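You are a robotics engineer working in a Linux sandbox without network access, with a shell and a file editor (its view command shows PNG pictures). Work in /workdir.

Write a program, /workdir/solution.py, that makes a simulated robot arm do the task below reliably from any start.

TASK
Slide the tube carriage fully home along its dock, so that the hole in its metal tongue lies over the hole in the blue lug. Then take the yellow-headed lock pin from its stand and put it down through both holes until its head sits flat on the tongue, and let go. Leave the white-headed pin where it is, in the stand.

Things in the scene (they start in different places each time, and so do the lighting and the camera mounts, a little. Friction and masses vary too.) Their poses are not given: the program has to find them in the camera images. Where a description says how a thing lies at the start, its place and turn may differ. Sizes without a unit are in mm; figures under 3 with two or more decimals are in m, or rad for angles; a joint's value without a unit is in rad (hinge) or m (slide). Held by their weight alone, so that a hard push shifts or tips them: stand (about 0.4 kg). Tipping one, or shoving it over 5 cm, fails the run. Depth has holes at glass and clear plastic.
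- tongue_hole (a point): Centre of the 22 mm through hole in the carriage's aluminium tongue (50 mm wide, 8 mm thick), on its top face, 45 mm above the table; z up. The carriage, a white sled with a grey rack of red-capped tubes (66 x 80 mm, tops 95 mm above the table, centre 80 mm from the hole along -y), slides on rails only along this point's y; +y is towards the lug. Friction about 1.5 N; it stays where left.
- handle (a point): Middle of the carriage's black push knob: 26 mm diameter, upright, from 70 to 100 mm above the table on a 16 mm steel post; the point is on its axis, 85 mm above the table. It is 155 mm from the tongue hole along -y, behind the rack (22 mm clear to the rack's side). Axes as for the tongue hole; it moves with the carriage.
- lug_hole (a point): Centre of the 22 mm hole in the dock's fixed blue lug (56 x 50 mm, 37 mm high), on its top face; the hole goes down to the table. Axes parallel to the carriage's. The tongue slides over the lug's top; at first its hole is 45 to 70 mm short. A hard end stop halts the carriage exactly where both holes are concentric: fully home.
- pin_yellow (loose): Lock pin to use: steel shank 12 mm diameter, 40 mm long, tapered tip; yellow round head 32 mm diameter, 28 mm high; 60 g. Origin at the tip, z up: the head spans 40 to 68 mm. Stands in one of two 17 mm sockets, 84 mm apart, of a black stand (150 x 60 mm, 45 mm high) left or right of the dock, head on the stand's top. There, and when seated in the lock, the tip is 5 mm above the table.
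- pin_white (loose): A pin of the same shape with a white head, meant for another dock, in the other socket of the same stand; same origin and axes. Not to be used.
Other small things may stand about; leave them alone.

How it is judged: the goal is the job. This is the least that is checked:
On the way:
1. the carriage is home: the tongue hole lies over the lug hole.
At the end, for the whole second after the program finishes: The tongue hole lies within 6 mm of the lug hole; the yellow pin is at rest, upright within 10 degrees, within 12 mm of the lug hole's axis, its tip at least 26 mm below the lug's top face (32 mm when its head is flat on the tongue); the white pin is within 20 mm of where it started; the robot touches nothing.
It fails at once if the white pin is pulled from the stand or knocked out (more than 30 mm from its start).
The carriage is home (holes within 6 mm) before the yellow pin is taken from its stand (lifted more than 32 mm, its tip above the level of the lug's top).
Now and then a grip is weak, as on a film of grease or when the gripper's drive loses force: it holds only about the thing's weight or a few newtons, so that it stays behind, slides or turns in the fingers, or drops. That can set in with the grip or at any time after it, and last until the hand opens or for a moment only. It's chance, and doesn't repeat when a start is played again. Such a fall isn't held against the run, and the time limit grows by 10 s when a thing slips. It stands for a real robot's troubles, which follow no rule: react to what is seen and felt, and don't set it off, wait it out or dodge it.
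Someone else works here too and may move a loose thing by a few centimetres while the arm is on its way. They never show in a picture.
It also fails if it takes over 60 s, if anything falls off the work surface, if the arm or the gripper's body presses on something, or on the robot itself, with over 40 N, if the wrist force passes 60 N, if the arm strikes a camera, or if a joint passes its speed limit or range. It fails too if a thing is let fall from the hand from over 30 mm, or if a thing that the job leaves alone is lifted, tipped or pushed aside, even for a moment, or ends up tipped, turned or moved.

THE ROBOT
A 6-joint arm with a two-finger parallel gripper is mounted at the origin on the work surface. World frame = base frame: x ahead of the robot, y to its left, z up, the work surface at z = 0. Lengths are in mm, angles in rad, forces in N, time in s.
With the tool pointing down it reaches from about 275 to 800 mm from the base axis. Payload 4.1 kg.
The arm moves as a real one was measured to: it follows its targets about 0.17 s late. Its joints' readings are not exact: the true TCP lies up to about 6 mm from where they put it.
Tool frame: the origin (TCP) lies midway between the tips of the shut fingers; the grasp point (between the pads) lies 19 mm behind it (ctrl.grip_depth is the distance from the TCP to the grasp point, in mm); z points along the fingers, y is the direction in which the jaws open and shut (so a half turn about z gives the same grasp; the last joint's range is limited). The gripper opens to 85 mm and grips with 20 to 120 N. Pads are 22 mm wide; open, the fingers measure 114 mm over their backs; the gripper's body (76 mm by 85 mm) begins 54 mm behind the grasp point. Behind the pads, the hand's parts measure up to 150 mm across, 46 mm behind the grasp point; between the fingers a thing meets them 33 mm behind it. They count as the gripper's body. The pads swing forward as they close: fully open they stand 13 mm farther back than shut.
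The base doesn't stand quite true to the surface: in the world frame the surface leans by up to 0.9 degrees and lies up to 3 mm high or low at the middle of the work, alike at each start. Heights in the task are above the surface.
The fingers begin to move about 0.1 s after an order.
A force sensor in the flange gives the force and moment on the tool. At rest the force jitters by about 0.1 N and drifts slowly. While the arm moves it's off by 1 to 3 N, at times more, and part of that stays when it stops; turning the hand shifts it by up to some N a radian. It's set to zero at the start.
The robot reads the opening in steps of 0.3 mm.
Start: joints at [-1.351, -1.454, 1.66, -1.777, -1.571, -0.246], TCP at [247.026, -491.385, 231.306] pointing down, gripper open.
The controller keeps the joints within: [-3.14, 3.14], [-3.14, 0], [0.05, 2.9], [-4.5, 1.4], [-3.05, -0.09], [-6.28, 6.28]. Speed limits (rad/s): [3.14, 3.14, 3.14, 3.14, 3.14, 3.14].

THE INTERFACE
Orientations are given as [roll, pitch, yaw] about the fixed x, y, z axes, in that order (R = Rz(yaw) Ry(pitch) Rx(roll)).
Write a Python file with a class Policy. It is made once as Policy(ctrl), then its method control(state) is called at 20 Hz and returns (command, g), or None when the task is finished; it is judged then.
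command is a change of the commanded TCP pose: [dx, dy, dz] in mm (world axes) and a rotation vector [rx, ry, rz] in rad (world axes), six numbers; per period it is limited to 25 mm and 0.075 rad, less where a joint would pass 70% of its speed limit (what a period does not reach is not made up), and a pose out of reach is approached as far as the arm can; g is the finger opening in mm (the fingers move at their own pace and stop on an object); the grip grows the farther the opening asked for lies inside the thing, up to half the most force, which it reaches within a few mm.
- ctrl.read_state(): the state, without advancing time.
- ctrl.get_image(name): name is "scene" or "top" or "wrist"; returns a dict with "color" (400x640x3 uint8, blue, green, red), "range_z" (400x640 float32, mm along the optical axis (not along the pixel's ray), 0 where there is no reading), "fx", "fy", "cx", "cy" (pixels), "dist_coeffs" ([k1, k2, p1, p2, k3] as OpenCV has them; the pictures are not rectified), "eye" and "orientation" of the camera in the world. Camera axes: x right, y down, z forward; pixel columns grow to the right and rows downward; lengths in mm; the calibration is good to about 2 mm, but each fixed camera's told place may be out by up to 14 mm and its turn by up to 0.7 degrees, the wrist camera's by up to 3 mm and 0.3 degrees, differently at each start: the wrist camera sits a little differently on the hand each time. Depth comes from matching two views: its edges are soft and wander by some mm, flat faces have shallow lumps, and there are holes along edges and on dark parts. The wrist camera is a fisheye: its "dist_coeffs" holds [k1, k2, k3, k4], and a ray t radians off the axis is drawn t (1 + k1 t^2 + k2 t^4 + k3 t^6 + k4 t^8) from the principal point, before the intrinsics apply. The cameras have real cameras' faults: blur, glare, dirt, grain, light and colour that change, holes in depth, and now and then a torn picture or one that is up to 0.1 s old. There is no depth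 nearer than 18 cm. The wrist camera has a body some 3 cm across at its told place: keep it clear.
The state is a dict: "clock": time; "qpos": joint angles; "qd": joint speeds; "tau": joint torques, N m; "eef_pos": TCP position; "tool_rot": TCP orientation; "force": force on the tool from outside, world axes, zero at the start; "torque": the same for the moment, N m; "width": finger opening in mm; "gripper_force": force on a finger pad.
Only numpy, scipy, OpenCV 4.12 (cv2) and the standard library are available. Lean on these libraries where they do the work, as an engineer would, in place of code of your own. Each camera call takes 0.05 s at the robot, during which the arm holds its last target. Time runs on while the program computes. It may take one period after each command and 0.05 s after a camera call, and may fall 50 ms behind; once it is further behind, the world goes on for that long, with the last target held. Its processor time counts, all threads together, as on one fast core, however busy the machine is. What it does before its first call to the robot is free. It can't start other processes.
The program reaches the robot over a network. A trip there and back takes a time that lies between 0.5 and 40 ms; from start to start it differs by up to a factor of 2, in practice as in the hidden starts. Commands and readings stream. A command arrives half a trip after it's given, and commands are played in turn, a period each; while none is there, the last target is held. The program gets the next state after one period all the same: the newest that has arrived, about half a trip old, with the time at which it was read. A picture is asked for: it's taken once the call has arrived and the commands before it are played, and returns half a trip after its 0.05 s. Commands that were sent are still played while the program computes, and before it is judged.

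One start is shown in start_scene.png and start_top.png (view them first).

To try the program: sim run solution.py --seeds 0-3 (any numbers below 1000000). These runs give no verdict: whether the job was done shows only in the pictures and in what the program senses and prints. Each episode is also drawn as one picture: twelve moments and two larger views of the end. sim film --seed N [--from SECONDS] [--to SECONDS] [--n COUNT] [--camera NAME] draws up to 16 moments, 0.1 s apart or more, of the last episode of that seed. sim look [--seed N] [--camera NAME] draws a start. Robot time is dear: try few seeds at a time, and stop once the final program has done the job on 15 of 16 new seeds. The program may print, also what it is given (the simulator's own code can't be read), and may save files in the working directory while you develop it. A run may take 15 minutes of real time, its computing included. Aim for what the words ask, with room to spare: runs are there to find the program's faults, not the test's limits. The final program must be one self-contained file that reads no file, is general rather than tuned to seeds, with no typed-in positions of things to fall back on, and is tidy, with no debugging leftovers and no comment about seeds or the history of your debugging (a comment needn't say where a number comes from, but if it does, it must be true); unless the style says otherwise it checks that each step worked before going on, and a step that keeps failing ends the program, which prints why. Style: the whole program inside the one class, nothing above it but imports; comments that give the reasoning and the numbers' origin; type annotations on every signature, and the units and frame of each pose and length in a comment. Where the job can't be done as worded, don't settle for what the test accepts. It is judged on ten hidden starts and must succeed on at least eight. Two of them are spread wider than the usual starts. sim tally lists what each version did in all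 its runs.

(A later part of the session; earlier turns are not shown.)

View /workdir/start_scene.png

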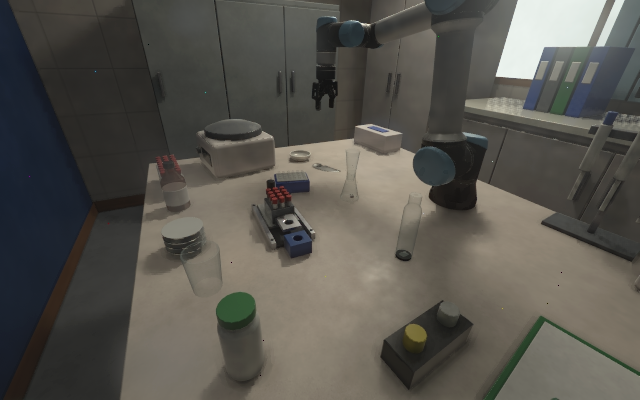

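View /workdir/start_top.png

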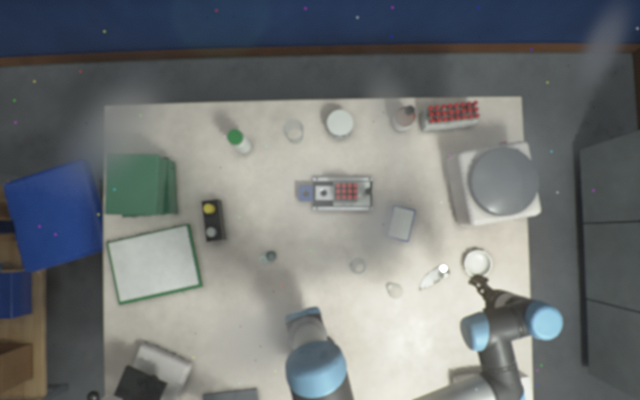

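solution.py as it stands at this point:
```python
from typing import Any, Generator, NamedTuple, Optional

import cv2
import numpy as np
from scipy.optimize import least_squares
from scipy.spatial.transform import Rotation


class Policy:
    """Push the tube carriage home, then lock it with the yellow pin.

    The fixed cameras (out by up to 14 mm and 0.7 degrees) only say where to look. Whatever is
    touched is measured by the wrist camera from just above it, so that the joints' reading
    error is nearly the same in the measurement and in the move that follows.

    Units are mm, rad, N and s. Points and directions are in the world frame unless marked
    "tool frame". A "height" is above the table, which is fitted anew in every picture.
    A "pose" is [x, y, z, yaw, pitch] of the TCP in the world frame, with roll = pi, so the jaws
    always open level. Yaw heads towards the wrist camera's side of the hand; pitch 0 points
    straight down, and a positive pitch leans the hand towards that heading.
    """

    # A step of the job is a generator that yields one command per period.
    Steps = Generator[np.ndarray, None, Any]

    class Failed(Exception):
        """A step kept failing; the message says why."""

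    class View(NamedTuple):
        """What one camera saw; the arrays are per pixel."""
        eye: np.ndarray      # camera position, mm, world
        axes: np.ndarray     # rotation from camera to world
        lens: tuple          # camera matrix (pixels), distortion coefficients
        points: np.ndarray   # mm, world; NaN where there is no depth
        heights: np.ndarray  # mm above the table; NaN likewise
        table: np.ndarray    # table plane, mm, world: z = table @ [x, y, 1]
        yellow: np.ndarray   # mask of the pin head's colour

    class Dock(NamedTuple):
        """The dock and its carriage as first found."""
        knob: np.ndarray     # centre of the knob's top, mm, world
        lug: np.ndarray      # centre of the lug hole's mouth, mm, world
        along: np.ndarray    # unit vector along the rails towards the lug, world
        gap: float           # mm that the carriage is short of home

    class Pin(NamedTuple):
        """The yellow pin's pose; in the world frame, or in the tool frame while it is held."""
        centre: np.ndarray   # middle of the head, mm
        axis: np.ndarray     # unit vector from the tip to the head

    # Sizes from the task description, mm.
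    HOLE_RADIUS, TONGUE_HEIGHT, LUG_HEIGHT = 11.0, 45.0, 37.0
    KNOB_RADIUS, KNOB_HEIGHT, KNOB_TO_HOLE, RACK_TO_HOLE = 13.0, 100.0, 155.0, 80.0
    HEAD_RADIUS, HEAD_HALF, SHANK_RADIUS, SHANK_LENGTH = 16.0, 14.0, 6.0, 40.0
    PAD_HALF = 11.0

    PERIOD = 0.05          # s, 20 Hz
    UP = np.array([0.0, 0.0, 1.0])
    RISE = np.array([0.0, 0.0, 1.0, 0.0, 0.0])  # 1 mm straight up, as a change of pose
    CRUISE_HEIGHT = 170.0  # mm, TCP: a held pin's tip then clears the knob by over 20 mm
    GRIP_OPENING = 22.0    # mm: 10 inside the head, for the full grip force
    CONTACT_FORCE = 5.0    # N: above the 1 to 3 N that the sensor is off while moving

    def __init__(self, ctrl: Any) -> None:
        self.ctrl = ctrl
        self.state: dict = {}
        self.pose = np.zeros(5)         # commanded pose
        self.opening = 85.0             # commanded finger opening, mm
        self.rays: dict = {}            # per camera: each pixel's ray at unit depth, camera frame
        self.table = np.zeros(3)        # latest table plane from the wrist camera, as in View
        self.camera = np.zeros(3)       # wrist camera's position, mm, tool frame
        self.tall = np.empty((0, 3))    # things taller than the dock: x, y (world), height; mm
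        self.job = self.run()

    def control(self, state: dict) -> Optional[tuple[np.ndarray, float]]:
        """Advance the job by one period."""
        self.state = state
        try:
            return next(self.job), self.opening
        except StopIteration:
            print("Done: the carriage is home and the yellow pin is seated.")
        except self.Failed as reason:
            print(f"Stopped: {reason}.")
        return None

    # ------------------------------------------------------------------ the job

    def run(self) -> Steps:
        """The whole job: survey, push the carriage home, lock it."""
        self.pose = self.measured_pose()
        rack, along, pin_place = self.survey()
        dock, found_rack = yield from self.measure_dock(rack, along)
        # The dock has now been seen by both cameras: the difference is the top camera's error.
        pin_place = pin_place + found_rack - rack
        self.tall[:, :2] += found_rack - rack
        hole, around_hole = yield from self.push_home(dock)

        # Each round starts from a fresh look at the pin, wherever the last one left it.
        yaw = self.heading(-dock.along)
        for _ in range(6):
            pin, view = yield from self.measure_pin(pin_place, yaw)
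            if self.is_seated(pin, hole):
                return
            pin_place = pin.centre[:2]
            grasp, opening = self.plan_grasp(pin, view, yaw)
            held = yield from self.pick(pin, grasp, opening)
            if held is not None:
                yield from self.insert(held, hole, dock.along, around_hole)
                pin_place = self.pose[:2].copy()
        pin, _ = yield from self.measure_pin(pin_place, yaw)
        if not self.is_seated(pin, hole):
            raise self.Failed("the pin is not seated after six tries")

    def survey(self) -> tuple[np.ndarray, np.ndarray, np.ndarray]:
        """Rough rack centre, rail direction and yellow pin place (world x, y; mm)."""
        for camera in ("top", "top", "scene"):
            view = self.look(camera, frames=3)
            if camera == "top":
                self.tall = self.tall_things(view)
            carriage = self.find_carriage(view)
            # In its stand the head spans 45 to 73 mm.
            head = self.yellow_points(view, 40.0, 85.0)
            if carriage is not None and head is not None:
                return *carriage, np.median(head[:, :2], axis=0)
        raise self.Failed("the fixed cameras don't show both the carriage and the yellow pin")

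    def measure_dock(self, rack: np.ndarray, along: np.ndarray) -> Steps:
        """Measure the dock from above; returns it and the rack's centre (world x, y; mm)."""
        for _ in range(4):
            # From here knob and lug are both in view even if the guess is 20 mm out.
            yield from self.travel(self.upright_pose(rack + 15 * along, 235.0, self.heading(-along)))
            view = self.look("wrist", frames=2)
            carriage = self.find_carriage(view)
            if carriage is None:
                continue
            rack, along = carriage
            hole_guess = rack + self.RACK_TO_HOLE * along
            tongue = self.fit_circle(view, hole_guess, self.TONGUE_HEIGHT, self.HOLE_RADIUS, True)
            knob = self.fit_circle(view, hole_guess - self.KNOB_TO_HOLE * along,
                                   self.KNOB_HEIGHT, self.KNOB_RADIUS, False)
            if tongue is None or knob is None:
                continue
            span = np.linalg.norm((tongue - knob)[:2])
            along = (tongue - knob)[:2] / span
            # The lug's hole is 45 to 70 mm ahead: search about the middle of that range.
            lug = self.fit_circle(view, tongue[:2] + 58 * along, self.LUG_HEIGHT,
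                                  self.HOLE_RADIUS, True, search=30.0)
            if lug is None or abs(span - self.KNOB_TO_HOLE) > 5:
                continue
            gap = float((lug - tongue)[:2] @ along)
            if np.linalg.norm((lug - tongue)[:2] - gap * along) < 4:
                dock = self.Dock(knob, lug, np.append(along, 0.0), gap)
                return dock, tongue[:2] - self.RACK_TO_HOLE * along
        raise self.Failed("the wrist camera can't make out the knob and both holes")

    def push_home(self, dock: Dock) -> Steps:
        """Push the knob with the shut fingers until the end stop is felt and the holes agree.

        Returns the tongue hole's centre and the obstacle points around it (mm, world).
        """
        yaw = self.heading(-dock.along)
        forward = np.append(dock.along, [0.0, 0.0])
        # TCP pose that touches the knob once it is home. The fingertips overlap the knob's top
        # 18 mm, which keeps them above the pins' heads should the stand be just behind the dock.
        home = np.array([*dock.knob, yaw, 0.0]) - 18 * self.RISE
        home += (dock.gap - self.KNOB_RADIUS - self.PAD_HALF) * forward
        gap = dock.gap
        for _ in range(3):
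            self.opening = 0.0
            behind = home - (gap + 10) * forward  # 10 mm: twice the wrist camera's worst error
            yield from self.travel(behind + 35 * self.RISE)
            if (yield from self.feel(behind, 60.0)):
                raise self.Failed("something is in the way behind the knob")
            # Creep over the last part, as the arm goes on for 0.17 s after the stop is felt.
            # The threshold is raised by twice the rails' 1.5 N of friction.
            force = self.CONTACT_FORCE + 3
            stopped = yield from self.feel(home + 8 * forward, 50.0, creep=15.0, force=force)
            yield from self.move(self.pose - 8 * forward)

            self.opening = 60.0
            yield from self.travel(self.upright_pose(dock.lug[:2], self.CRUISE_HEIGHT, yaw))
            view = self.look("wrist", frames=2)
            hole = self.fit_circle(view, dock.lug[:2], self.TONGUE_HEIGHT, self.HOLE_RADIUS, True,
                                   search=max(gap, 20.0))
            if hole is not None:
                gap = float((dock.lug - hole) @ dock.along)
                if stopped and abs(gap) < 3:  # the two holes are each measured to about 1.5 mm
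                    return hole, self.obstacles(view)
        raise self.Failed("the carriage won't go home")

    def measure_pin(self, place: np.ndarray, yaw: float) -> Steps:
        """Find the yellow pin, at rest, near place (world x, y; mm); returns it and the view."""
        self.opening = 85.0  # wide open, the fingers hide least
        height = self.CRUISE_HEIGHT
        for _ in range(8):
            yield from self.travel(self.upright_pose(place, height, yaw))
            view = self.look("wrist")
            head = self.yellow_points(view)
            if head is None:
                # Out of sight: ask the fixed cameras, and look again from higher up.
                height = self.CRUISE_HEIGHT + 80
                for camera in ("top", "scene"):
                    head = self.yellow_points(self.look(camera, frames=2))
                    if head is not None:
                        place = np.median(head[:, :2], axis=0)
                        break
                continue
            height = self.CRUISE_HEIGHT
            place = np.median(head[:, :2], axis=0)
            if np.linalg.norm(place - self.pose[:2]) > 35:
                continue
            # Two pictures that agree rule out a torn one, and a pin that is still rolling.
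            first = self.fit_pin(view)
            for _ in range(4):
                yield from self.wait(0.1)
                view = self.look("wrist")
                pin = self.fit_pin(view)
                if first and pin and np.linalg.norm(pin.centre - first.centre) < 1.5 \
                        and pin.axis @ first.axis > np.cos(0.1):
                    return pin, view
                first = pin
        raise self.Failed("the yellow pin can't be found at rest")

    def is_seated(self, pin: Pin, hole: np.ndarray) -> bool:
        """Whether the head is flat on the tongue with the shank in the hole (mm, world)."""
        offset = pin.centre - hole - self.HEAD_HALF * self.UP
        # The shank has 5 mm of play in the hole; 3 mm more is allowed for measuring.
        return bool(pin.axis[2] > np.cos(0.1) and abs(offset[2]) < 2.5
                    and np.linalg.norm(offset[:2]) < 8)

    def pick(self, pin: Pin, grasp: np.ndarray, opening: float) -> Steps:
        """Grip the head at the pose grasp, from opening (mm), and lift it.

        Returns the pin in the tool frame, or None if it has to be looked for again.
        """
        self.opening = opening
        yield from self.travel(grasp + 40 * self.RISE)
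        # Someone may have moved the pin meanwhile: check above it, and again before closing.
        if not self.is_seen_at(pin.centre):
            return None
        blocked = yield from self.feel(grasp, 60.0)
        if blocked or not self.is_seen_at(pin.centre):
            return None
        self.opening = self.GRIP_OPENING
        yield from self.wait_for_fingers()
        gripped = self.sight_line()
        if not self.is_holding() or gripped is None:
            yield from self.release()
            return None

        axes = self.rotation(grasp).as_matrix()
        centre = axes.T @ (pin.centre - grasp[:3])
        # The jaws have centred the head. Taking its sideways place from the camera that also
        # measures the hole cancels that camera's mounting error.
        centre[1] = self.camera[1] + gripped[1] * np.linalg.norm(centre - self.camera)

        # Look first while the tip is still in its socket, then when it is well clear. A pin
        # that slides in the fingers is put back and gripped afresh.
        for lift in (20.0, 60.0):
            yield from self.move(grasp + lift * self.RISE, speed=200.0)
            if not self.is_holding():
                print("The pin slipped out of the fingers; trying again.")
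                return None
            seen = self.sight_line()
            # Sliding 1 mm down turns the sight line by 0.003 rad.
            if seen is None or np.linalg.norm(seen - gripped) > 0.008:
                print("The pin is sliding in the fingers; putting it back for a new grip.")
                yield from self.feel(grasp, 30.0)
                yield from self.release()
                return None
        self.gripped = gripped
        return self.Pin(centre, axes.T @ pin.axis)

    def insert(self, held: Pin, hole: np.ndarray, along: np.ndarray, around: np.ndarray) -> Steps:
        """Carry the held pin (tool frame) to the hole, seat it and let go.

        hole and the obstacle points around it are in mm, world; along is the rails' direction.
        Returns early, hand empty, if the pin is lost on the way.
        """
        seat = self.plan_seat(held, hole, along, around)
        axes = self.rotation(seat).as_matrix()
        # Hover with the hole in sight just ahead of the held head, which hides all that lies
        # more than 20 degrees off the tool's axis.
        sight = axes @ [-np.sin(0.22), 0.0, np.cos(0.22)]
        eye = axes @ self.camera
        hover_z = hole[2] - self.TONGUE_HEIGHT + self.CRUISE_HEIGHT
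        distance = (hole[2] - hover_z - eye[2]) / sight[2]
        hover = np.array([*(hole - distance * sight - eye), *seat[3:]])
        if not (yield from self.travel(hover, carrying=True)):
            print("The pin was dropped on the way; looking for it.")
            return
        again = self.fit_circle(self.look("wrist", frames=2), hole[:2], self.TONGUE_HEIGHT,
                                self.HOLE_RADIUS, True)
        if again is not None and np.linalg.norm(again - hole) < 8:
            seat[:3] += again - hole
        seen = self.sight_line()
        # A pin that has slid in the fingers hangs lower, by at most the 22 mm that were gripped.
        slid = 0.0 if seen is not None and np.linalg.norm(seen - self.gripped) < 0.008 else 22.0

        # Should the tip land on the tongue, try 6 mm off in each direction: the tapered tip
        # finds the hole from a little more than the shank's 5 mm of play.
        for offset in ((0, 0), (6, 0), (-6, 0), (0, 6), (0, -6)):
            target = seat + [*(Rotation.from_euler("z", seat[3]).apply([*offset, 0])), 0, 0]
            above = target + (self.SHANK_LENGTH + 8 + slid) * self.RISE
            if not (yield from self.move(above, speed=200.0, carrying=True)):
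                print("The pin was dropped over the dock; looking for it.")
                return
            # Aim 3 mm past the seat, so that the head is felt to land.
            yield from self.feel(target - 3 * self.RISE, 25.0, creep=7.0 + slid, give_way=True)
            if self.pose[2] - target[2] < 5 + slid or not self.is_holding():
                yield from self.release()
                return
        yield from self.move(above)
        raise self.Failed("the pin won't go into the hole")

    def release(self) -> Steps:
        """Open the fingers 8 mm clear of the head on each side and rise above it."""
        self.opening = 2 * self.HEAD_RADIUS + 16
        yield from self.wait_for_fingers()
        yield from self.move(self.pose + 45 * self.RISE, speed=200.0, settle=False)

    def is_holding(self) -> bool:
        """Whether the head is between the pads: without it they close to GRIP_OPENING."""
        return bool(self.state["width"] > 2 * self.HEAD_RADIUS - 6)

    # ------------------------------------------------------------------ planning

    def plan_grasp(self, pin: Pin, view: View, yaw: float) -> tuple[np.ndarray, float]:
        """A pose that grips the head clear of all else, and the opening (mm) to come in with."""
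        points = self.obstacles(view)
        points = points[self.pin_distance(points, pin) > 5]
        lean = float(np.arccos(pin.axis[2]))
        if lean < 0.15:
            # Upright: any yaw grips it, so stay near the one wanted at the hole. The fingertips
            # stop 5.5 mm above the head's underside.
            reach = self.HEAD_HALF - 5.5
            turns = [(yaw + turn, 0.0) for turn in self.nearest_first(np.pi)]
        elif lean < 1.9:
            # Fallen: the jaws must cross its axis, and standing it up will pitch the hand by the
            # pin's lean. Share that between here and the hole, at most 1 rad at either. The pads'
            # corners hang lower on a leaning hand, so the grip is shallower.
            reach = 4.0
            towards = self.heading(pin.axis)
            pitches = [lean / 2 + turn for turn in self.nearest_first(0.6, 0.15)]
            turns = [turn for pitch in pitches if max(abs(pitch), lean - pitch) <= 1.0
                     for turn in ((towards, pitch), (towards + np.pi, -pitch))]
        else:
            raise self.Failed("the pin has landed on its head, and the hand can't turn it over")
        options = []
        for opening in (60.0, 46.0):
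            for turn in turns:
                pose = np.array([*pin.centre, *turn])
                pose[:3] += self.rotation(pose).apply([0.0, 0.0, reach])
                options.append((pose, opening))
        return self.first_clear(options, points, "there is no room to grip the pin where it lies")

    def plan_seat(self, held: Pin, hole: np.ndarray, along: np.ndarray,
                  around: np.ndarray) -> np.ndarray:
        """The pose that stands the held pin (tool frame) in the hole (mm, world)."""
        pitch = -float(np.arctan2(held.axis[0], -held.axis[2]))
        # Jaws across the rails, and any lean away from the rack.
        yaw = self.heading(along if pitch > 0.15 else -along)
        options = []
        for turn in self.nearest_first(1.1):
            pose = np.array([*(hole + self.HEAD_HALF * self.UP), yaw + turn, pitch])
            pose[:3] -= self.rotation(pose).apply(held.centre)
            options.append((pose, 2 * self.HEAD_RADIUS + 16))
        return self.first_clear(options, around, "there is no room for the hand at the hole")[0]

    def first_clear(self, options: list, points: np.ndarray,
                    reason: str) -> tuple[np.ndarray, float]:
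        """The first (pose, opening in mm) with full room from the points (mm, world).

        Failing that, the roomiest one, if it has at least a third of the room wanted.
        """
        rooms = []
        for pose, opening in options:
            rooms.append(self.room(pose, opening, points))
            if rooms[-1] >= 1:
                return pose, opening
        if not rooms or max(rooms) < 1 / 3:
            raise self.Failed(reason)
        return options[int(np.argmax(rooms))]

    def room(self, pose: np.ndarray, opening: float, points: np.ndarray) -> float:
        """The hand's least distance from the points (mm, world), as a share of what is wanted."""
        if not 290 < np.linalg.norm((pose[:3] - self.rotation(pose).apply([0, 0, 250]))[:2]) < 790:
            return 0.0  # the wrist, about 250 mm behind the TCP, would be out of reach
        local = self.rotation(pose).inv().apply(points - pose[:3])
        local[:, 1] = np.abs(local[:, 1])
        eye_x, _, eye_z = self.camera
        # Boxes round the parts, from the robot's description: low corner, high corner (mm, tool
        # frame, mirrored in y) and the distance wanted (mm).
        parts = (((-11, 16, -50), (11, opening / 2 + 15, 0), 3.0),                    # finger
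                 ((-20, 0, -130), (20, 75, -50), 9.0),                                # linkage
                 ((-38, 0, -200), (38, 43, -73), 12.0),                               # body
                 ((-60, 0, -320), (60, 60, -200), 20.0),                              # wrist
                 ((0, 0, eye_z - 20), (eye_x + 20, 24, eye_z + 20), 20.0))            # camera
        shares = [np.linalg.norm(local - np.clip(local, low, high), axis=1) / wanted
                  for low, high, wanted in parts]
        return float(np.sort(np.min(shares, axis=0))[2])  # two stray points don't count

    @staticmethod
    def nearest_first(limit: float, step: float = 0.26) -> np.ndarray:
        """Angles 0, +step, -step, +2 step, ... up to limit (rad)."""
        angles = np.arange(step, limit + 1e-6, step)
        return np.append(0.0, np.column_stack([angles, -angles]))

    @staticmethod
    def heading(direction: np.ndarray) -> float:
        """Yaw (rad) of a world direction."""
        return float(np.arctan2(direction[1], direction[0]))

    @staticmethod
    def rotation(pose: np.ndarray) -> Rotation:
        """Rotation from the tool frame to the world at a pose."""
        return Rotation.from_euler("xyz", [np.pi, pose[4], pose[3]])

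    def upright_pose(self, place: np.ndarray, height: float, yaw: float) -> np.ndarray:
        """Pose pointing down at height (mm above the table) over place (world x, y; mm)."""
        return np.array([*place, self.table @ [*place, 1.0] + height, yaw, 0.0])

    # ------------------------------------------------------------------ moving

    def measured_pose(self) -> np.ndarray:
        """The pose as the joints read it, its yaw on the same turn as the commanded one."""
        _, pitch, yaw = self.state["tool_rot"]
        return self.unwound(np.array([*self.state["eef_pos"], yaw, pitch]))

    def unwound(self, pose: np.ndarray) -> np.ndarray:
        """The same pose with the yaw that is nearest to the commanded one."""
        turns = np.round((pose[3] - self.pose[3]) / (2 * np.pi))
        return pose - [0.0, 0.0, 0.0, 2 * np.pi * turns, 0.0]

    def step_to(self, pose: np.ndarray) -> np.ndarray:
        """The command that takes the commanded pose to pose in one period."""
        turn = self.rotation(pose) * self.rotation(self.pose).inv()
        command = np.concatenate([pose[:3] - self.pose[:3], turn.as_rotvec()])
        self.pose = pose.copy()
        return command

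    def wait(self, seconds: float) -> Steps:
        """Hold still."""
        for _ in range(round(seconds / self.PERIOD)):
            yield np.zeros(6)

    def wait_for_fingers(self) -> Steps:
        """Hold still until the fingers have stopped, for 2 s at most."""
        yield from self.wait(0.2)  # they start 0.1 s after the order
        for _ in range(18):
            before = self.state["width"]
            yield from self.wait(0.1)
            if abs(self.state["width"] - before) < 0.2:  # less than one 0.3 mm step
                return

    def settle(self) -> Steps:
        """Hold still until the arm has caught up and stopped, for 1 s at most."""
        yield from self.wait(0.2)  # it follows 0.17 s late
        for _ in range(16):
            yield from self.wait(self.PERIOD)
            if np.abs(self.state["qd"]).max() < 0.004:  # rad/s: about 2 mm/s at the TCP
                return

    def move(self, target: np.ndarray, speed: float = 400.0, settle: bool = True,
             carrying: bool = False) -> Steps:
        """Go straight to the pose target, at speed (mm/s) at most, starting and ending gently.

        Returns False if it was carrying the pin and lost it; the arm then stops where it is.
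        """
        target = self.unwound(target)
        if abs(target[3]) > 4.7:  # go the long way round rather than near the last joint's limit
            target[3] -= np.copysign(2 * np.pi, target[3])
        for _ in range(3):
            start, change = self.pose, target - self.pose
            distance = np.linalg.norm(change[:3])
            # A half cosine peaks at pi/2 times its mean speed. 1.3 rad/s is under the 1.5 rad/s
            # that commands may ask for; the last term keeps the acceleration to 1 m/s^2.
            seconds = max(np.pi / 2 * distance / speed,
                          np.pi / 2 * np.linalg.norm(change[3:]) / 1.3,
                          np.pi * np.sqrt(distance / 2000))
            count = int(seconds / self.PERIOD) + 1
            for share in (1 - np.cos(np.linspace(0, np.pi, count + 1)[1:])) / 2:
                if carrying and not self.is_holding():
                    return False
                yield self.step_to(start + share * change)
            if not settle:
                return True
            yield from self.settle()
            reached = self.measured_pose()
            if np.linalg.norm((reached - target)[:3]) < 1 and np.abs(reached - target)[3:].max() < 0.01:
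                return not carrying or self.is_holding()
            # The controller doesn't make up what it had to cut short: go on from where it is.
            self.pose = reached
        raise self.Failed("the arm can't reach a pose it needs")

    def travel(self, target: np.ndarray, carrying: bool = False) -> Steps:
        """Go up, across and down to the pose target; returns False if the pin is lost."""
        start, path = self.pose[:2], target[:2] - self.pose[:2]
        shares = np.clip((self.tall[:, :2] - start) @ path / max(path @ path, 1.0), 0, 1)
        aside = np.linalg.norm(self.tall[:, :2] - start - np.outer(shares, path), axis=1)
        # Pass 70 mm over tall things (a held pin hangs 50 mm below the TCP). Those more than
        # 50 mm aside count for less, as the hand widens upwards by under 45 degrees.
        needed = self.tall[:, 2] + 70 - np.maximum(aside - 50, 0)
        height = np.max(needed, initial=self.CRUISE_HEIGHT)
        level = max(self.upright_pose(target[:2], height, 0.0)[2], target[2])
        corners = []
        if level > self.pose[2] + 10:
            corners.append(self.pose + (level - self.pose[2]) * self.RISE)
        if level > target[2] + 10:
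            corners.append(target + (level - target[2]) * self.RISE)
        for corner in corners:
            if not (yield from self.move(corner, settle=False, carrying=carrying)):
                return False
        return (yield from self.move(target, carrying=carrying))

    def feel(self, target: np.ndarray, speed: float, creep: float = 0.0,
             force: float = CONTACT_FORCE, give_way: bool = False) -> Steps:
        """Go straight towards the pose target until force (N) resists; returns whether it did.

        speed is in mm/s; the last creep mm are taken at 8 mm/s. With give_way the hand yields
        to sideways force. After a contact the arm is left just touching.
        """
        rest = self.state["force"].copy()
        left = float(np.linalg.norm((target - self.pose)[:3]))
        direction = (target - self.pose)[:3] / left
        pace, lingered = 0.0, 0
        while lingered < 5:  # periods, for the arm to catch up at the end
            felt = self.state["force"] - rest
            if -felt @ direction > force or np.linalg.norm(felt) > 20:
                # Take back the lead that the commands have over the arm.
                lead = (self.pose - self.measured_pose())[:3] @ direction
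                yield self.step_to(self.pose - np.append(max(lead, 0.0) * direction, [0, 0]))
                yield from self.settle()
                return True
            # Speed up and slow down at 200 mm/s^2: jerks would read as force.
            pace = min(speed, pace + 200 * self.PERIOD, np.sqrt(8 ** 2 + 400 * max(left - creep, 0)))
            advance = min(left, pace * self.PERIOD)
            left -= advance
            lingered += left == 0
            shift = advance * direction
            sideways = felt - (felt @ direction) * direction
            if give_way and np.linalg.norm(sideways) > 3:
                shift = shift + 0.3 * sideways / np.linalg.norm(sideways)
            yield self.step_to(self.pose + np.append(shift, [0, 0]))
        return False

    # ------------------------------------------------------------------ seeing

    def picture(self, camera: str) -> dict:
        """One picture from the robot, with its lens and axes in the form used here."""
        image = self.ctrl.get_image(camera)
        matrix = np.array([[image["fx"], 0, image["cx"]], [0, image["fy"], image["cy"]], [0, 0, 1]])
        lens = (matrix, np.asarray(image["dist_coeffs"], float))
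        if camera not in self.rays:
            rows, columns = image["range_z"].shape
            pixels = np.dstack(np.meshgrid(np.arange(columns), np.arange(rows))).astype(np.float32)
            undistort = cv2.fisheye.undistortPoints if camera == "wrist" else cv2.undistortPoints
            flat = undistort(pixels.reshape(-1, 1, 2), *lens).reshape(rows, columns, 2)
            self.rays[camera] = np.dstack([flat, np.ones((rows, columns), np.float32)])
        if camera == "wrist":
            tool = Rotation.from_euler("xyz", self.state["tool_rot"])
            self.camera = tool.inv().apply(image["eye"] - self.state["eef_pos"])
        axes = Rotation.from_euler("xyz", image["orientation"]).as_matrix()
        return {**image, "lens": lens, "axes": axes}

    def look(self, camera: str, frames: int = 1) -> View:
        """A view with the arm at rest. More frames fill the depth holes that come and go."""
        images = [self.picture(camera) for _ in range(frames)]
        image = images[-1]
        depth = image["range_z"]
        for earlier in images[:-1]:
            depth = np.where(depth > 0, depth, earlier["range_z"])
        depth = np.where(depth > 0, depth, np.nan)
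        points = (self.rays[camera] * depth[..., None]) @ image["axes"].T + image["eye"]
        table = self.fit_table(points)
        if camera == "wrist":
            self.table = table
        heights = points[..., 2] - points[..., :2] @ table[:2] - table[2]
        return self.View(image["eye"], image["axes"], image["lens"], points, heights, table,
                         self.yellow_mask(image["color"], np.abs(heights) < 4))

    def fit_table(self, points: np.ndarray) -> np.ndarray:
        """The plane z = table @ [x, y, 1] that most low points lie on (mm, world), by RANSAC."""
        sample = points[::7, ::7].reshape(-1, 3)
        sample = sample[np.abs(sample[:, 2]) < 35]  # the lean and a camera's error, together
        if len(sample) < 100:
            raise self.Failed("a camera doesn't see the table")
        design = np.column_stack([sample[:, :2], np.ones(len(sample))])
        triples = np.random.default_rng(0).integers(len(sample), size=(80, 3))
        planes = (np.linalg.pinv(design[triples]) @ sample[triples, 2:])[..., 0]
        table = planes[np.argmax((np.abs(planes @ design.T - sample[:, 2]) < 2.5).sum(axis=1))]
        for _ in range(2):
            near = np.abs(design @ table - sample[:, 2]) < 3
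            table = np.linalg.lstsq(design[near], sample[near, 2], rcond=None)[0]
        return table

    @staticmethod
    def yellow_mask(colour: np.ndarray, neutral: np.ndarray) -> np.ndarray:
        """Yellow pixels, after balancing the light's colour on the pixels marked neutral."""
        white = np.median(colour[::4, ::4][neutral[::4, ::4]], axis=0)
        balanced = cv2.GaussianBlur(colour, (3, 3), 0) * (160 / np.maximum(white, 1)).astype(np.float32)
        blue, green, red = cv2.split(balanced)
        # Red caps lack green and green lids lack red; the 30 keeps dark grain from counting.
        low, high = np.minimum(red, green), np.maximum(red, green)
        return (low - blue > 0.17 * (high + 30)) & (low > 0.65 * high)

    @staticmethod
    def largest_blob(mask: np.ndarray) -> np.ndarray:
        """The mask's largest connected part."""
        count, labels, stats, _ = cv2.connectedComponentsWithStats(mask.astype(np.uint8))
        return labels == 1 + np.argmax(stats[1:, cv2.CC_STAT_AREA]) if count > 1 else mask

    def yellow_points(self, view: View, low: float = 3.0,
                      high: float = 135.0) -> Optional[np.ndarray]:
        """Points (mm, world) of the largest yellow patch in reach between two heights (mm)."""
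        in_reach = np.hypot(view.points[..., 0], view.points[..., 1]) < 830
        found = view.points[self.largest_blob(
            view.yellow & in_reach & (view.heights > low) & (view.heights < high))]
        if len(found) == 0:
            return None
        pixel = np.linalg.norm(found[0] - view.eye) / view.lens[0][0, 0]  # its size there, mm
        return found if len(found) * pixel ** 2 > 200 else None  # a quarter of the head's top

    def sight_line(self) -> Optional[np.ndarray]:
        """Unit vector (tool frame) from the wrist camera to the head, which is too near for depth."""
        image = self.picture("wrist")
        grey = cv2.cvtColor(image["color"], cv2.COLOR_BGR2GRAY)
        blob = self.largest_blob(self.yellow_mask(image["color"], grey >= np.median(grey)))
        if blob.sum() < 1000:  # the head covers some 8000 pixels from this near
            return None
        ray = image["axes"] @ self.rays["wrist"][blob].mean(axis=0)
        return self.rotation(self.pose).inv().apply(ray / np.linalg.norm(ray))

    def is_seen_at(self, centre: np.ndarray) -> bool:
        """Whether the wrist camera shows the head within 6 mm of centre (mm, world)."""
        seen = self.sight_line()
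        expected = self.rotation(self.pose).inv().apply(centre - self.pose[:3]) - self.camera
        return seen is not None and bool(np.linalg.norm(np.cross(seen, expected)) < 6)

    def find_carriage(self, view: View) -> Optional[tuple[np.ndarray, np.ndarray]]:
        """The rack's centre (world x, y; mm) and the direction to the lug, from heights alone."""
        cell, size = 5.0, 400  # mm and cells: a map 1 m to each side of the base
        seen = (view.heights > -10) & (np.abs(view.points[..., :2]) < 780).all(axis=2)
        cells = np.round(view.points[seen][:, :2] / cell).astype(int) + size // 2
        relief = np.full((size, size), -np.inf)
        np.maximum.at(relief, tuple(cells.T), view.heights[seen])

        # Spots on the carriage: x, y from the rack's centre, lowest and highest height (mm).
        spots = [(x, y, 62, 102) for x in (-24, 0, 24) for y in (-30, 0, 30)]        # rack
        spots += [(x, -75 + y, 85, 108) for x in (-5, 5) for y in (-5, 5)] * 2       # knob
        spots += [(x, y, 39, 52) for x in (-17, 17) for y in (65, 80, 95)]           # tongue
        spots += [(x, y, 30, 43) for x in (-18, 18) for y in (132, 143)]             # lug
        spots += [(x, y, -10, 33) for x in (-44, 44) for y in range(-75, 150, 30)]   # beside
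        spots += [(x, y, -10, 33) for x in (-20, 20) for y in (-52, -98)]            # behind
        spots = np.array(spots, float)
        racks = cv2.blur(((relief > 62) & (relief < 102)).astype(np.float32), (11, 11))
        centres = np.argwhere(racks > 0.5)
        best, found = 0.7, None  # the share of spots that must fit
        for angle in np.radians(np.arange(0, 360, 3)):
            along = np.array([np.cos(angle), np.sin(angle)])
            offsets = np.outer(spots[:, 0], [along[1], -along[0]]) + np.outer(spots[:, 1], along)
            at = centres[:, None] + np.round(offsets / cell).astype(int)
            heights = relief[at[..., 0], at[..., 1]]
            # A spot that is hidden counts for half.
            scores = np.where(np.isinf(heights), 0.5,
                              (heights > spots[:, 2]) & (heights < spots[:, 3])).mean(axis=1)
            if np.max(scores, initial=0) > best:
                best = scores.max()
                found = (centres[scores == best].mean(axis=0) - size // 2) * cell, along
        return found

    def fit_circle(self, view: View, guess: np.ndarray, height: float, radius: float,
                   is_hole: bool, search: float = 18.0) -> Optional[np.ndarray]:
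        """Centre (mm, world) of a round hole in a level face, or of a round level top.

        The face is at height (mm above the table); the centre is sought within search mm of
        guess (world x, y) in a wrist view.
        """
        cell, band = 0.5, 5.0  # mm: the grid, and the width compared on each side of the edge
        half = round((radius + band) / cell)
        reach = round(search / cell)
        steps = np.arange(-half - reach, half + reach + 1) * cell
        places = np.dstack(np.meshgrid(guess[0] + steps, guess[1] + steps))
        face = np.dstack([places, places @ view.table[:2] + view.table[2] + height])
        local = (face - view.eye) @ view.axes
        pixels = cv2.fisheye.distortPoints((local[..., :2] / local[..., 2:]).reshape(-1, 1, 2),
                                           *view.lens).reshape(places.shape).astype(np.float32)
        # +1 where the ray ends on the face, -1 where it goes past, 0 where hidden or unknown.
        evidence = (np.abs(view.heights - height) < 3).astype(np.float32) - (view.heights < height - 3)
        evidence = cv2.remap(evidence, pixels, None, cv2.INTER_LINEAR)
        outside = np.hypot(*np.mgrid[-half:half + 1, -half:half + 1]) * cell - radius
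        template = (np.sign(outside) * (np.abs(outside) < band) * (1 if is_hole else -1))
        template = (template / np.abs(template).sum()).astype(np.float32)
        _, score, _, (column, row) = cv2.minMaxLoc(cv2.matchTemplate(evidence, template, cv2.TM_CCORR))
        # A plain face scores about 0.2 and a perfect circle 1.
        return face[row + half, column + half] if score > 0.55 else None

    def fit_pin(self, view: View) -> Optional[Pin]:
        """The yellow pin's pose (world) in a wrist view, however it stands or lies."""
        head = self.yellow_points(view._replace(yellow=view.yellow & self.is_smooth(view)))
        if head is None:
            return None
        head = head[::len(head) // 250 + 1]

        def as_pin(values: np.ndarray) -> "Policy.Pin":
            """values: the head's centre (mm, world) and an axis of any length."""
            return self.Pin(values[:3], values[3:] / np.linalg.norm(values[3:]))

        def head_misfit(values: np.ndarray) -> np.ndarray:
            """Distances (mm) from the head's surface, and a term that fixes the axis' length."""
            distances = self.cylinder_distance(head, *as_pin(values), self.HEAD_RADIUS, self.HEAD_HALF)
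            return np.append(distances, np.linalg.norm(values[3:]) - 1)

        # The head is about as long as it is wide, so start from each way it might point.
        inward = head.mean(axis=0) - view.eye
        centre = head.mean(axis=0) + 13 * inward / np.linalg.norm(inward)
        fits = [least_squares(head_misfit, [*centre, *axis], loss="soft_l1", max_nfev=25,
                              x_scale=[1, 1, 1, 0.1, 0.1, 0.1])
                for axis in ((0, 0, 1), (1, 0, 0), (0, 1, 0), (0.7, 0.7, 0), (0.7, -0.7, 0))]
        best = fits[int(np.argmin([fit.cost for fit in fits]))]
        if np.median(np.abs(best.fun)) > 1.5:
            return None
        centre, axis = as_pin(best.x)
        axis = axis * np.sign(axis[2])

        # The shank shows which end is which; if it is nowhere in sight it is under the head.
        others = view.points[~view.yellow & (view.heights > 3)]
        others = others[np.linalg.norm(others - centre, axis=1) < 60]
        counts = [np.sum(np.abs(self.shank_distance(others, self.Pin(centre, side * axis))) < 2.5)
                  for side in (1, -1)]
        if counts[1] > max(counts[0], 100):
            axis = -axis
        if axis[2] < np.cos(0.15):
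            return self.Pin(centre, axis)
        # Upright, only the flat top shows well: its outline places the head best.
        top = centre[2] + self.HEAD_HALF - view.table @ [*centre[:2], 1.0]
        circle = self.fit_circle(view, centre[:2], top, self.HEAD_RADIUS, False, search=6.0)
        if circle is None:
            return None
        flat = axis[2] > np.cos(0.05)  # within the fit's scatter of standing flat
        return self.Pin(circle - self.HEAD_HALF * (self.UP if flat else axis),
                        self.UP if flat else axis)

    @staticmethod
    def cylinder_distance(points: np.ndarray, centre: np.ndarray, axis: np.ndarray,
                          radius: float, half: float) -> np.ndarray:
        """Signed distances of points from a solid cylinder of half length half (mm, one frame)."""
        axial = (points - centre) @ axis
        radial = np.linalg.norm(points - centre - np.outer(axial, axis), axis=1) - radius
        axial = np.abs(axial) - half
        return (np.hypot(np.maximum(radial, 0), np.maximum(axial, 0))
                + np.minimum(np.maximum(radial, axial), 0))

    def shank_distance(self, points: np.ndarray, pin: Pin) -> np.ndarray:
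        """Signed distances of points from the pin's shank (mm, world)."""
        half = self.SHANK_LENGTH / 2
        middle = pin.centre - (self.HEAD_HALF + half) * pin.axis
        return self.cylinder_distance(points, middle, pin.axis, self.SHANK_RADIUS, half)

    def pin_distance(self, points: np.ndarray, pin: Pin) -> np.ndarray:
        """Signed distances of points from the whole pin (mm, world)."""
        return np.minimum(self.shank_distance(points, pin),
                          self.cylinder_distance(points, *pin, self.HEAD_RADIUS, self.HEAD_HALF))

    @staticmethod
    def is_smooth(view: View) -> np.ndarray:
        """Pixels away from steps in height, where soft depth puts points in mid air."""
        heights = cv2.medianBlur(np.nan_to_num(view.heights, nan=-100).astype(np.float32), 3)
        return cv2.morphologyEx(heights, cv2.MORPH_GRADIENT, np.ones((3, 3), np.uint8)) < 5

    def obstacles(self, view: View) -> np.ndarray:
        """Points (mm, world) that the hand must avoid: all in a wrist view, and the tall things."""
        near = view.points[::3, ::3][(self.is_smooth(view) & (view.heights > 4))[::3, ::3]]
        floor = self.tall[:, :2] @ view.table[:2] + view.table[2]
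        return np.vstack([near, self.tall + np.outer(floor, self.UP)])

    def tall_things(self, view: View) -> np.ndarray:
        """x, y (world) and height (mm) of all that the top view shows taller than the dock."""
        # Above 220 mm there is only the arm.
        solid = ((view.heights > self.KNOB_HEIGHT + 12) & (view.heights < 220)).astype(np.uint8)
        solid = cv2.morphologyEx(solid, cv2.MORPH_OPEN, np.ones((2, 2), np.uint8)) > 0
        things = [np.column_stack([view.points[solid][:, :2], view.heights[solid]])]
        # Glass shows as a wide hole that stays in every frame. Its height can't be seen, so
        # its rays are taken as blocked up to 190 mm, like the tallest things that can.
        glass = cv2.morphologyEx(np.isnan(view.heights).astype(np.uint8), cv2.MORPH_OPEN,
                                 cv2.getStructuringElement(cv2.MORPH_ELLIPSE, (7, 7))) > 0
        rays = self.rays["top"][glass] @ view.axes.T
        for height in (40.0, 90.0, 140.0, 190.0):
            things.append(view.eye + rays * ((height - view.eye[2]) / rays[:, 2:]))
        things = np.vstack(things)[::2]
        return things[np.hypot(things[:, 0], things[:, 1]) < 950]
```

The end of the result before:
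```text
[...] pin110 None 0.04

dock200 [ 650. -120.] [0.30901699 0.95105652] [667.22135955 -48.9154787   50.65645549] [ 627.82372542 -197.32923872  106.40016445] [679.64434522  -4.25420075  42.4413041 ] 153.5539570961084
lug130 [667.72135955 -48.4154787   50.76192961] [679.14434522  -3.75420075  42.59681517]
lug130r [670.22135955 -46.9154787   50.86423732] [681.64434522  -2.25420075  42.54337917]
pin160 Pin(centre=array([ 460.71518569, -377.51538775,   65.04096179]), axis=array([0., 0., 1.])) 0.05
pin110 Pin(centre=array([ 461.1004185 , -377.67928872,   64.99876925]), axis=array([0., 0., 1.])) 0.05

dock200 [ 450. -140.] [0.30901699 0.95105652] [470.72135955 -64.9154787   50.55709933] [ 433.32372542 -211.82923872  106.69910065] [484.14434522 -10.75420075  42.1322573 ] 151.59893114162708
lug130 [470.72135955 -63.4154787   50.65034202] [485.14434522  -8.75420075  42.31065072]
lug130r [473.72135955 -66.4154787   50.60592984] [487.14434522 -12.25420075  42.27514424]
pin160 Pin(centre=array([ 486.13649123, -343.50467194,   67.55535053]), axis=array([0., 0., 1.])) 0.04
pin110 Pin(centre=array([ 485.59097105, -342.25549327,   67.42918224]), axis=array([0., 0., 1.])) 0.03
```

```bash
cd /workdir; sed -i 's/abs(span - self.KNOB_TO_HOLE) > 5/abs(span - self.KNOB_TO_HOLE) > 7/' solution.py
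cat > devtail.py <<'E'

import pickle, time, os
Base=Policy
class Policy(Base):
    DROP=__DROP__
    def __init__(s,ctrl):
        s.shots=[];s.log=[];s.dropped=False
        super().__init__(ctrl)
    def t(s,*a): print(f"{s.state['clock']:.1f}",*a)
    def control(s,st):
        try: r=super().control(st)
        except Exception:
            import traceback;print(traceback.format_exc());r=None
        s.log.append((st,s.pose.copy(),s.opening))
        if r is None:
            n=f'/workdir/data/r_{time.time():.2f}.pkl';pickle.dump((s.shots,s.log),open(n,'wb'));s.t(n)
        return r
    def picture(s,c):
        im=super().picture(c);s.shots.append((c,im,s.state,s.pose.copy()));return im
    def measure_dock(s,*a):
        r=yield from super().measure_dock(*a);d=r[0];s.t('dock lug',d.lug.round(1),'ang',round(np.degrees(s.heading(d.along))-90),'gap',round(d.gap,1),'span',round((d.lug-d.knob)@d.along-d.gap,1));s.d=d;return r
    def push_home(s,d):
        r=yield from super().push_home(d);s.hole=r[0];s.t('home: hole-lug',(r[0]-d.lug).round(1));return r
    def measure_pin(s,*a):
        r=yield from super().measure_pin(*a);s.t('pin',r[0].centre.round(1),r[0].axis.round(2),'rel hole',(r[0].centre-s.hole).round(1),'guess off',np.linalg.norm(r[0].centre[:2]-a[0]).round());return r
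    def plan_grasp(s,*a):
        r=super().plan_grasp(*a);s.t('grasp',r[0].round(2),r[1]);return r
    def plan_seat(s,h,*a):
        r=super().plan_seat(h,*a);s.t('seat',r.round(2),'held',h.centre.round(1));return r
    def feel(s,target,*a,**k):
        i=len(s.log);f0=s.state['force'].copy()
        r=yield from super().feel(target,*a,**k)
        F=np.array([l[0]['force']-f0 for l in s.log[i:]]);s.t('  feel',r,'left',np.linalg.norm((target-s.pose)[:3]).round(1),'peak',np.linalg.norm(F,axis=1).max().round(1),'end',F[-1].round(1));return r
    def sight_line(s):
        r=super().sight_line();s.sl=getattr(s,'sl',[])+[r]
        if VERB: s.t('  sight',None if r is None else r.round(4),'w',round(s.state['width'],1),'gf',round(s.state['gripper_force']))
        return r
    def is_seen_at(s,c):
        r=super().is_seen_at(c);e=s.rotation(s.pose).inv().apply(c-s.pose[:3])-s.camera;v=s.sl[-1]
        if VERB or not r: s.t('  seen',r,None if v is None else (v*(v@e)-e).round(1))
        return r
    def travel(s,target,carrying=False):
        g=super().travel(target,carrying)
        if not(carrying and s.DROP and not s.dropped): return (yield from g)
        s.dropped=True;p0=s.pose[:2].copy();fr=np.random.default_rng(int(abs(p0[0])*10)).uniform(0.15,0.8);L=np.linalg.norm(target[:2]-p0);k=None
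        while True:
            try: c=next(g)
            except StopIteration as e: s.opening=s.GRIP_OPENING;return e.value
            if k is None and np.linalg.norm(s.pose[:2]-p0)>fr*L: k=0;s.opening=38.;s.t('FORCED DROP')
            elif k is not None:
                k+=1
                if k==5:s.opening=s.GRIP_OPENING
            yield c
E
cat > mk.sh <<'E'
#!/bin/bash
# mk.sh DROP VERB
(cat solution.py; echo "VERB=$2"; sed "s/__DROP__/$1/" devtail.py) > dev.py
E
chmod +x mk.sh; ./mk.sh 0 1; sim run dev.py --seeds 0-2
```

```text
seed 0: stopped at 59.93 s: the program stopped with an error, or used up its computing time (59.93 s)
  peaks (forces smoothed over 0.04 s; joint_speed as a share of its limit): {'wrist_N': 11.34, 'joint_speed': 0.43}
  printed:
    Exception ignored in: <_io.BufferedWriter name='/workdir/data/r_1799214134.93.pkl'>
    Traceback (most recent call last):
      File "/workdir/dev.py", line 808, in control
        n=f'/workdir/data/r_{time.time():.2f}.pkl';pickle.dump((s.shots,s.log),open(n,'wb'));s.t(n)
    OSError: [Errno 27] File too large
    Traceback (most recent call last):
      File "/workdir/dev.py", line 808, in control
        n=f'/workdir/data/r_{time.time():.2f}.pkl';pickle.dump((s.shots,s.log),open(n,'wb'));s.t(n)
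                                                   ~~~~~~~~~~~^^^^^^^^^^^^^^^^^^^^^^^^^^^^^^
    OSError: [Errno 27] File too large
    3.0 dock lug [583.8 153.5  43.3] ang -17 gap 66.6 span 153.8
    6.0   feel False left 0.0 peak 2.1 end [ 0.6 -0.5  0.7]
    8.9   feel True left 9.2 peak 12.5 end [-2.7 -3.5 -0.4]
    11.6 home: hole-lug [0.  1.  8.2]
    13.9 pin [ 435.  -201.1   66.2] [0. 0. 1.] rel hole [-148.9 -355.6   14.6] guess off 7.0
    13.9 grasp [ 434.98 -201.07   57.7    -1.87    0.  ] 60.0
    15.2   sight [-0.386   0.0141  0.9224] w 59.9 gf 0
    15.2   seen True [-0.9 -1.6 -0.3]
    16.4   feel False left 0.0 peak 2.0 end [-0.3 -0.1 -0.2]
    16.4   sight [-0.4669  0.0089  0.8842] w 59.9 gf 0
    16.4   seen True [ 0.8 -2.9  0.5]
    17.0   sight [-0.4708  0.0371  0.8815] w 30.0 gf 59
    17.8   sight [-0.475   0.0397  0.8791] w 30.0 gf 59
    18.9   sight [-0.4795  0.0399  0.8766] w 30.0 gf 59
    The pin is sliding in the fingers; putting it back for a new grip.
    21.2   feel False left 0.0 peak 1.8 end [-0.2 -0.4  1.2]
    23.4 pin [ 434.  -201.    66.3] [0. 0. 1.] rel hole [-149.8 -355.5   14.7] guess off 1.0
    23.4 grasp [ 434.03 -201.     57.81   -1.87    0.  ] 60.0
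    24.8   sight [-0.3874  0.0189  0.9217] w 59.9 gf 0
    24.8   seen True [-1.1 -0.7 -0.5]
    25.9   feel False left 0.0 peak 2.3 end [ 0.6 -0.7  0. ]
    25.9   sight [-0.4669  0.0121  0.8842] w 59.9 gf 0
    25.9   seen True [ 0.8 -2.4  0.5]
    26.5   sight [-0.4711  0.0372  0.8813] w 30.0 gf 59
    27.4   sight [-0.4764  0.0403  0.8783] w 30.0 gf 59
    28.4   sight [-0.4798  0.0399  0.8765] w 30.0 gf 59
    The pin is sliding in the fingers; putting it back for a new grip.
    30.8   feel False left 0.0 peak 1.7 end [-0.6  0.6  1.1]
    33.0 pin [ 432.6 -200.7   66.2] [0. 0. 1.] rel hole [-151.2 -355.2   14.6] guess off 1.0
    33.0 grasp [ 432.64 -200.74   57.67   -1.61    0.  ] 60.0
    34.5   sight [-0.3578  0.0067  0.9338] w 59.9 gf 0
    34.5   seen True [ 4.5 -3.   1.7]
    35.7   feel False left 0.0 peak 1.7 end [ 0.1  0.4 -0.7]
    35.7   sight [-0.4256  0.0146  0.9048] w 59.9 gf 0
    35.7   seen False [ 7.2 -2.   3.4]
    37.6 pin [ 432.6 -200.3   66.2] [0. 0. 1.] rel hole [-151.3 -354.8   14.6] guess off 0.0
    37.6 grasp [ 432.59 -200.28   57.67   -1.87    0.  ] 60.0
    38.8   sight [-0.3853  0.0131  0.9227] w 59.9 gf 0
    38.8   seen True [-0.7 -1.7 -0.3]
    40.0   feel False left 0.0 peak 1.6 end [-0.1  0.5 -0.1]
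    40.0   sight [-0.4706  0.0111  0.8823] w 59.9 gf 0
    40.0   seen True [ 0.3 -2.5  0.2]
    40.6   sight [-0.4704  0.0368  0.8817] w 30.0 gf 59
    41.4   sight [-0.4761  0.0404  0.8785] w 30.0 gf 59
    42.5   sight [-0.4794  0.0396  0.8767] w 30.0 gf 59
    The pin is sliding in the fingers; putting it back for a new grip.
    44.8   feel False left 0.0 peak 2.0 end [-0.   0.3  0.8]
    47.0 pin [ 431.3 -199.7   66.1] [0. 0. 1.] rel hole [-152.5 -354.2   14.6] guess off 1.0
    47.0 grasp [ 431.33 -199.71   57.64   -1.61    0.  ] 60.0
    48.6   sight [-0.3554  0.0058  0.9347] w 59.9 gf 0
    48.6   seen False [ 4.9 -3.1  1.9]
    50.4 pin [ 431.1 -199.7   66.3] [0. 0. 1.] rel hole [-152.8 -354.2   14.7] guess off 0.0
    50.4 grasp [ 431.05 -199.72   57.76   -1.87    0.  ] 60.0
    51.6   sight [-0.3849  0.0127  0.9229] w 59.9 gf 0
    51.6   seen True [-0.7 -1.8 -0.3]
    52.8   feel False left 0.0 peak 1.9 end [-0.5 -0.2 -1.4]
    52.8   sight [-0.4618  0.0045  0.887 ] w 59.9 gf 0
    52.8   seen True [ 1.6 -3.5  0.9]
    53.3   sight [-0.4718  0.0363  0.8809] w 30.0 gf 59
    54.3   sight [-0.4745  0.0399  0.8793] w 30.0 gf 59
    55.3   sight [-0.4788  0.0396  0.877 ] w 30.0 gf 59
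    The pin is sliding in the fingers; putting it back for a new grip.
    57.6   feel False left 0.0 peak 2.3 end [ 0.6 -0.7  0.8]
    59.9 pin [ 429.8 -199.4   66.2] [0. 0. 1.] rel hole [-154.1 -353.9   14.6] guess off 1.0
    Stopped: the pin is not seated after six tries.
seed 1: ran (32.8 s, 0.07 s of it while the program computed)
  peaks (forces smoothed over 0.04 s; joint_speed as a share of its limit): {'wrist_N': 12.19, 'joint_speed': 0.31}
  printed:
    3.2 dock lug [527.5 210.7  43. ] ang 15 gap 61.6 span 152.6
    6.2   feel False left 0.0 peak 1.7 end [-0.3 -0.2 -1.2]
    9.0   feel True left 8.5 peak 13.1 end [ 1.6 -4.1 -2.4]
    11.7 home: hole-lug [-0.5  1.5  7.9]
    14.3 pin [ 490.5 -266.    68.1] [0. 0. 1.] rel hole [ -36.6 -478.2   17.1] guess off 1.0
    14.3 grasp [ 490.48 -265.99   59.56   -1.3     0.  ] 60.0
    15.6   sight [-0.3905  0.0273  0.9202] w 59.9 gf 0
    15.6   seen True [-1.7  0.9 -0.8]
    16.7   feel False left 0.0 peak 1.6 end [-0.7  0.4  0.5]
    16.7   sight [-0.4802  0.0342  0.8765] w 59.9 gf 0
    16.7   seen True [-1.2  1.  -0.7]
    17.3   sight [-0.479   0.0212  0.8776] w 30.0 gf 60
    18.1   sight [-0.4779  0.0208  0.8782] w 30.0 gf 59
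    19.1   sight [-0.4803  0.0221  0.8768] w 30.0 gf 59
    19.1 seat [526.08 211.97  56.44  -1.3   -0.  ] held [ 0.  -1.  -8.5]
    22.4   sight [-0.4902  0.026   0.8712] w 30.0 gf 59
    29.1   feel True left 3.3 peak 10.9 end [0.8 0.2 1.7]
    31.4 pin [526.9 213.2  64.9] [0. 0. 1.] rel hole [-0.1  0.9 13.9] guess off 1.0
    Done: the carriage is home and the yellow pin is seated.
    31.4 /workdir/data/r_1799214093.79.pkl
seed 2: stopped at 55.11 s: the program stopped with an error, or used up its computing time (55.11 s)
  peaks (forces smoothed over 0.04 s; joint_speed as a share of its limit): {'wrist_N': 14.15, 'joint_speed': 0.45}
  printed:
    Exception ignored in: <_io.BufferedWriter name='/workdir/data/r_1799214130.92.pkl'>
    Traceback (most recent call last):
      File "/workdir/dev.py", line 808, in control
        n=f'/workdir/data/r_{time.time():.2f}.pkl';pickle.dump((s.shots,s.log),open(n,'wb'));s.t(n)
    OSError: [Errno 27] File too large
    Traceback (most recent call last):
      File "/workdir/dev.py", line 808, in control
        n=f'/workdir/data/r_{time.time():.2f}.pkl';pickle.dump((s.shots,s.log),open(n,'wb'));s.t(n)
                                                   ~~~~~~~~~~~^^^^^^^^^^^^^^^^^^^^^^^^^^^^^^
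    OSError: [Errno 27] File too large
    2.3 dock lug [484.   -9.7  42.2] ang -14 gap 56.8 span 152.1
    5.3   feel False left 0.0 peak 1.8 end [-0.5  0.1 -0.6]
    7.8   feel True left 10.6 peak 15.4 end [-1.4 -4.8 -3. ]
    10.5 home: hole-lug [1.  1.5 8.2]
    12.5 pin [ 486.4 -339.4   67.7] [0. 0. 1.] rel hole [   1.4 -331.2   17.3] guess off 4.0
    12.5 grasp [ 486.42 -339.35   59.2    -1.82    0.  ] 60.0
    13.8   sight [-0.3909  0.022   0.9201] w 59.9 gf 0
    13.8   seen True [-1.8 -0.1 -0.8]
    15.0   feel False left 0.0 peak 1.7 end [-1.4 -0.  -0.1]
    15.0   sight [-0.4733  0.0229  0.8806] w 59.9 gf 0
    15.0   seen True [-0.2 -0.7 -0.1]
    15.5   sight [-0.4798  0.0375  0.8766] w 30.0 gf 60
    16.4   sight [-0.4629  0.0306  0.8859] w 30.0 gf 59
    The pin is sliding in the fingers; putting it back for a new grip.
    17.4   feel False left 0.0 peak 2.0 end [-0.8  0.7  1. ]
    19.6 pin [ 484.9 -339.    67.4] [0. 0. 1.] rel hole [-1.000e-01 -3.308e+02  1.700e+01] guess off 2.0
    19.6 grasp [ 484.9  -338.98   58.94   -1.82    0.  ] 60.0
    20.9   sight [-0.391   0.0211  0.9201] w 59.9 gf 0
    20.9   seen True [-1.8 -0.3 -0.8]
    22.1   feel False left 0.0 peak 1.5 end [ 0.9 -0.5 -0.3]
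    22.1   sight [-0.4736  0.0217  0.8805] w 59.9 gf 0
    22.1   seen True [-0.2 -0.9 -0.1]
    22.6   sight [-0.4706  0.0313  0.8818] w 30.0 gf 60
    23.5   sight [-0.4633  0.0306  0.8857] w 30.0 gf 59
    The pin is sliding in the fingers; putting it back for a new grip.
    24.5   feel False left 0.0 peak 1.5 end [ 1.5 -0.3  0.3]
    26.7 pin [ 483.5 -339.2   67.5] [0. 0. 1.] rel hole [  -1.5 -331.    17.1] guess off 1.0
    26.7 grasp [ 483.48 -339.15   59.05   -1.82    0.  ] 60.0
    28.0   sight [-0.3934  0.022   0.9191] w 59.9 gf 0
    28.0   seen True [-2.3 -0.1 -1. ]
    29.1   feel False left 0.0 peak 1.2 end [-0.4 -0.6 -0.7]
    29.1   sight [-0.4829  0.0279  0.8752] w 59.9 gf 0
    29.1   seen True [-1.7  0.  -0.9]
    29.7   sight [-0.4821  0.037   0.8753] w 30.0 gf 59
    30.6   sight [-0.4636  0.0306  0.8855] w 30.0 gf 59
    The pin is sliding in the fingers; putting it back for a new grip.
    31.6   feel False left 0.0 peak 1.4 end [0.9 0.3 0.1]
    33.8 pin [ 482.3 -338.3   67.6] [0. 0. 1.] rel hole [  -2.7 -330.1   17.1] guess off 1.0
    33.8 grasp [ 482.28 -338.33   59.07   -1.82    0.  ] 60.0
    35.1   sight [-0.3904  0.0224  0.9204] w 59.9 gf 0
    35.1   seen True [-1.7  0.  -0.7]
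    36.2   feel False left 0.0 peak 1.8 end [-0.5  1.1 -0.4]
    36.2   sight [-0.4804  0.0279  0.8766] w 59.9 gf 0
    36.2   seen True [-1.3  0.  -0.7]
    36.8   sight [-0.4792  0.0372  0.8769] w 30.0 gf 59
    37.7   sight [-0.4631  0.0314  0.8858] w 30.0 gf 59
    The pin is sliding in the fingers; putting it back for a new grip.
    38.7   feel False left 0.0 peak 1.3 end [ 0.9 -0.1  0.1]
    40.9 pin [ 480.6 -338.5   67.5] [0. 0. 1.] rel hole [  -4.4 -330.3   17.1] guess off 2.0
    40.9 grasp [ 480.62 -338.54   59.03   -1.82    0.  ] 60.0
    42.1   sight [-0.3932  0.022   0.9192] w 59.9 gf 0
    42.1   seen True [-2.2 -0.1 -0.9]
    43.3   feel False left 0.0 peak 1.8 end [ 1.  -0.5 -0.9]
    43.3   sight [-0.4831  0.0267  0.8752] w 59.9 gf 0
    43.3   seen True [-1.7 -0.2 -0.9]
    43.9   sight [-0.482   0.037   0.8754] w 30.0 gf 59
    44.7   sight [-0.465   0.0297  0.8848] w 30.0 gf 59
    The pin is sliding in the fingers; putting it back for a new grip.
    45.8   feel False left 0.0 peak 1.7 end [ 0.9 -1.   0.3]
    48.0 pin [ 479.5 -337.5   67.4] [0. 0. 1.] rel hole [  -5.5 -329.3   17. ] guess off 2.0
    48.0 grasp [ 479.5  -337.51   58.91   -1.82    0.  ] 60.0
    49.2   sight [-0.3894  0.0237  0.9208] w 59.9 gf 0
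    49.2   seen True [-1.5  0.2 -0.6]
    50.4   feel False left 0.0 peak 1.6 end [0.2 0.2 1.1]
    50.4   sight [-0.4798  0.0281  0.8769] w 59.9 gf 0
    50.4   seen True [-1.2  0.1 -0.6]
    51.0   sight [-0.4786  0.0374  0.8772] w 30.0 gf 59
    51.8   sight [-0.4602  0.0342  0.8871] w 30.0 gf 59
    The pin is sliding in the fingers; putting it back for a new grip.
    52.8   feel False left 0.0 peak 1.9 end [ 0.6 -0.5  0.4]
    55.0 pin [ 477.9 -337.9   67.6] [0. 0. 1.] rel hole [  -7.1 -329.7   17.1] guess off 2.0
    Stopped: the pin is not seated after six tries.
seed 0 drawn, picture: /workdir/pics/film_14_0.png
seed 1 drawn, picture: /workdir/pics/film_14_1.png
seed 2 drawn, picture: /workdir/pics/film_14_2.png
3 run
```

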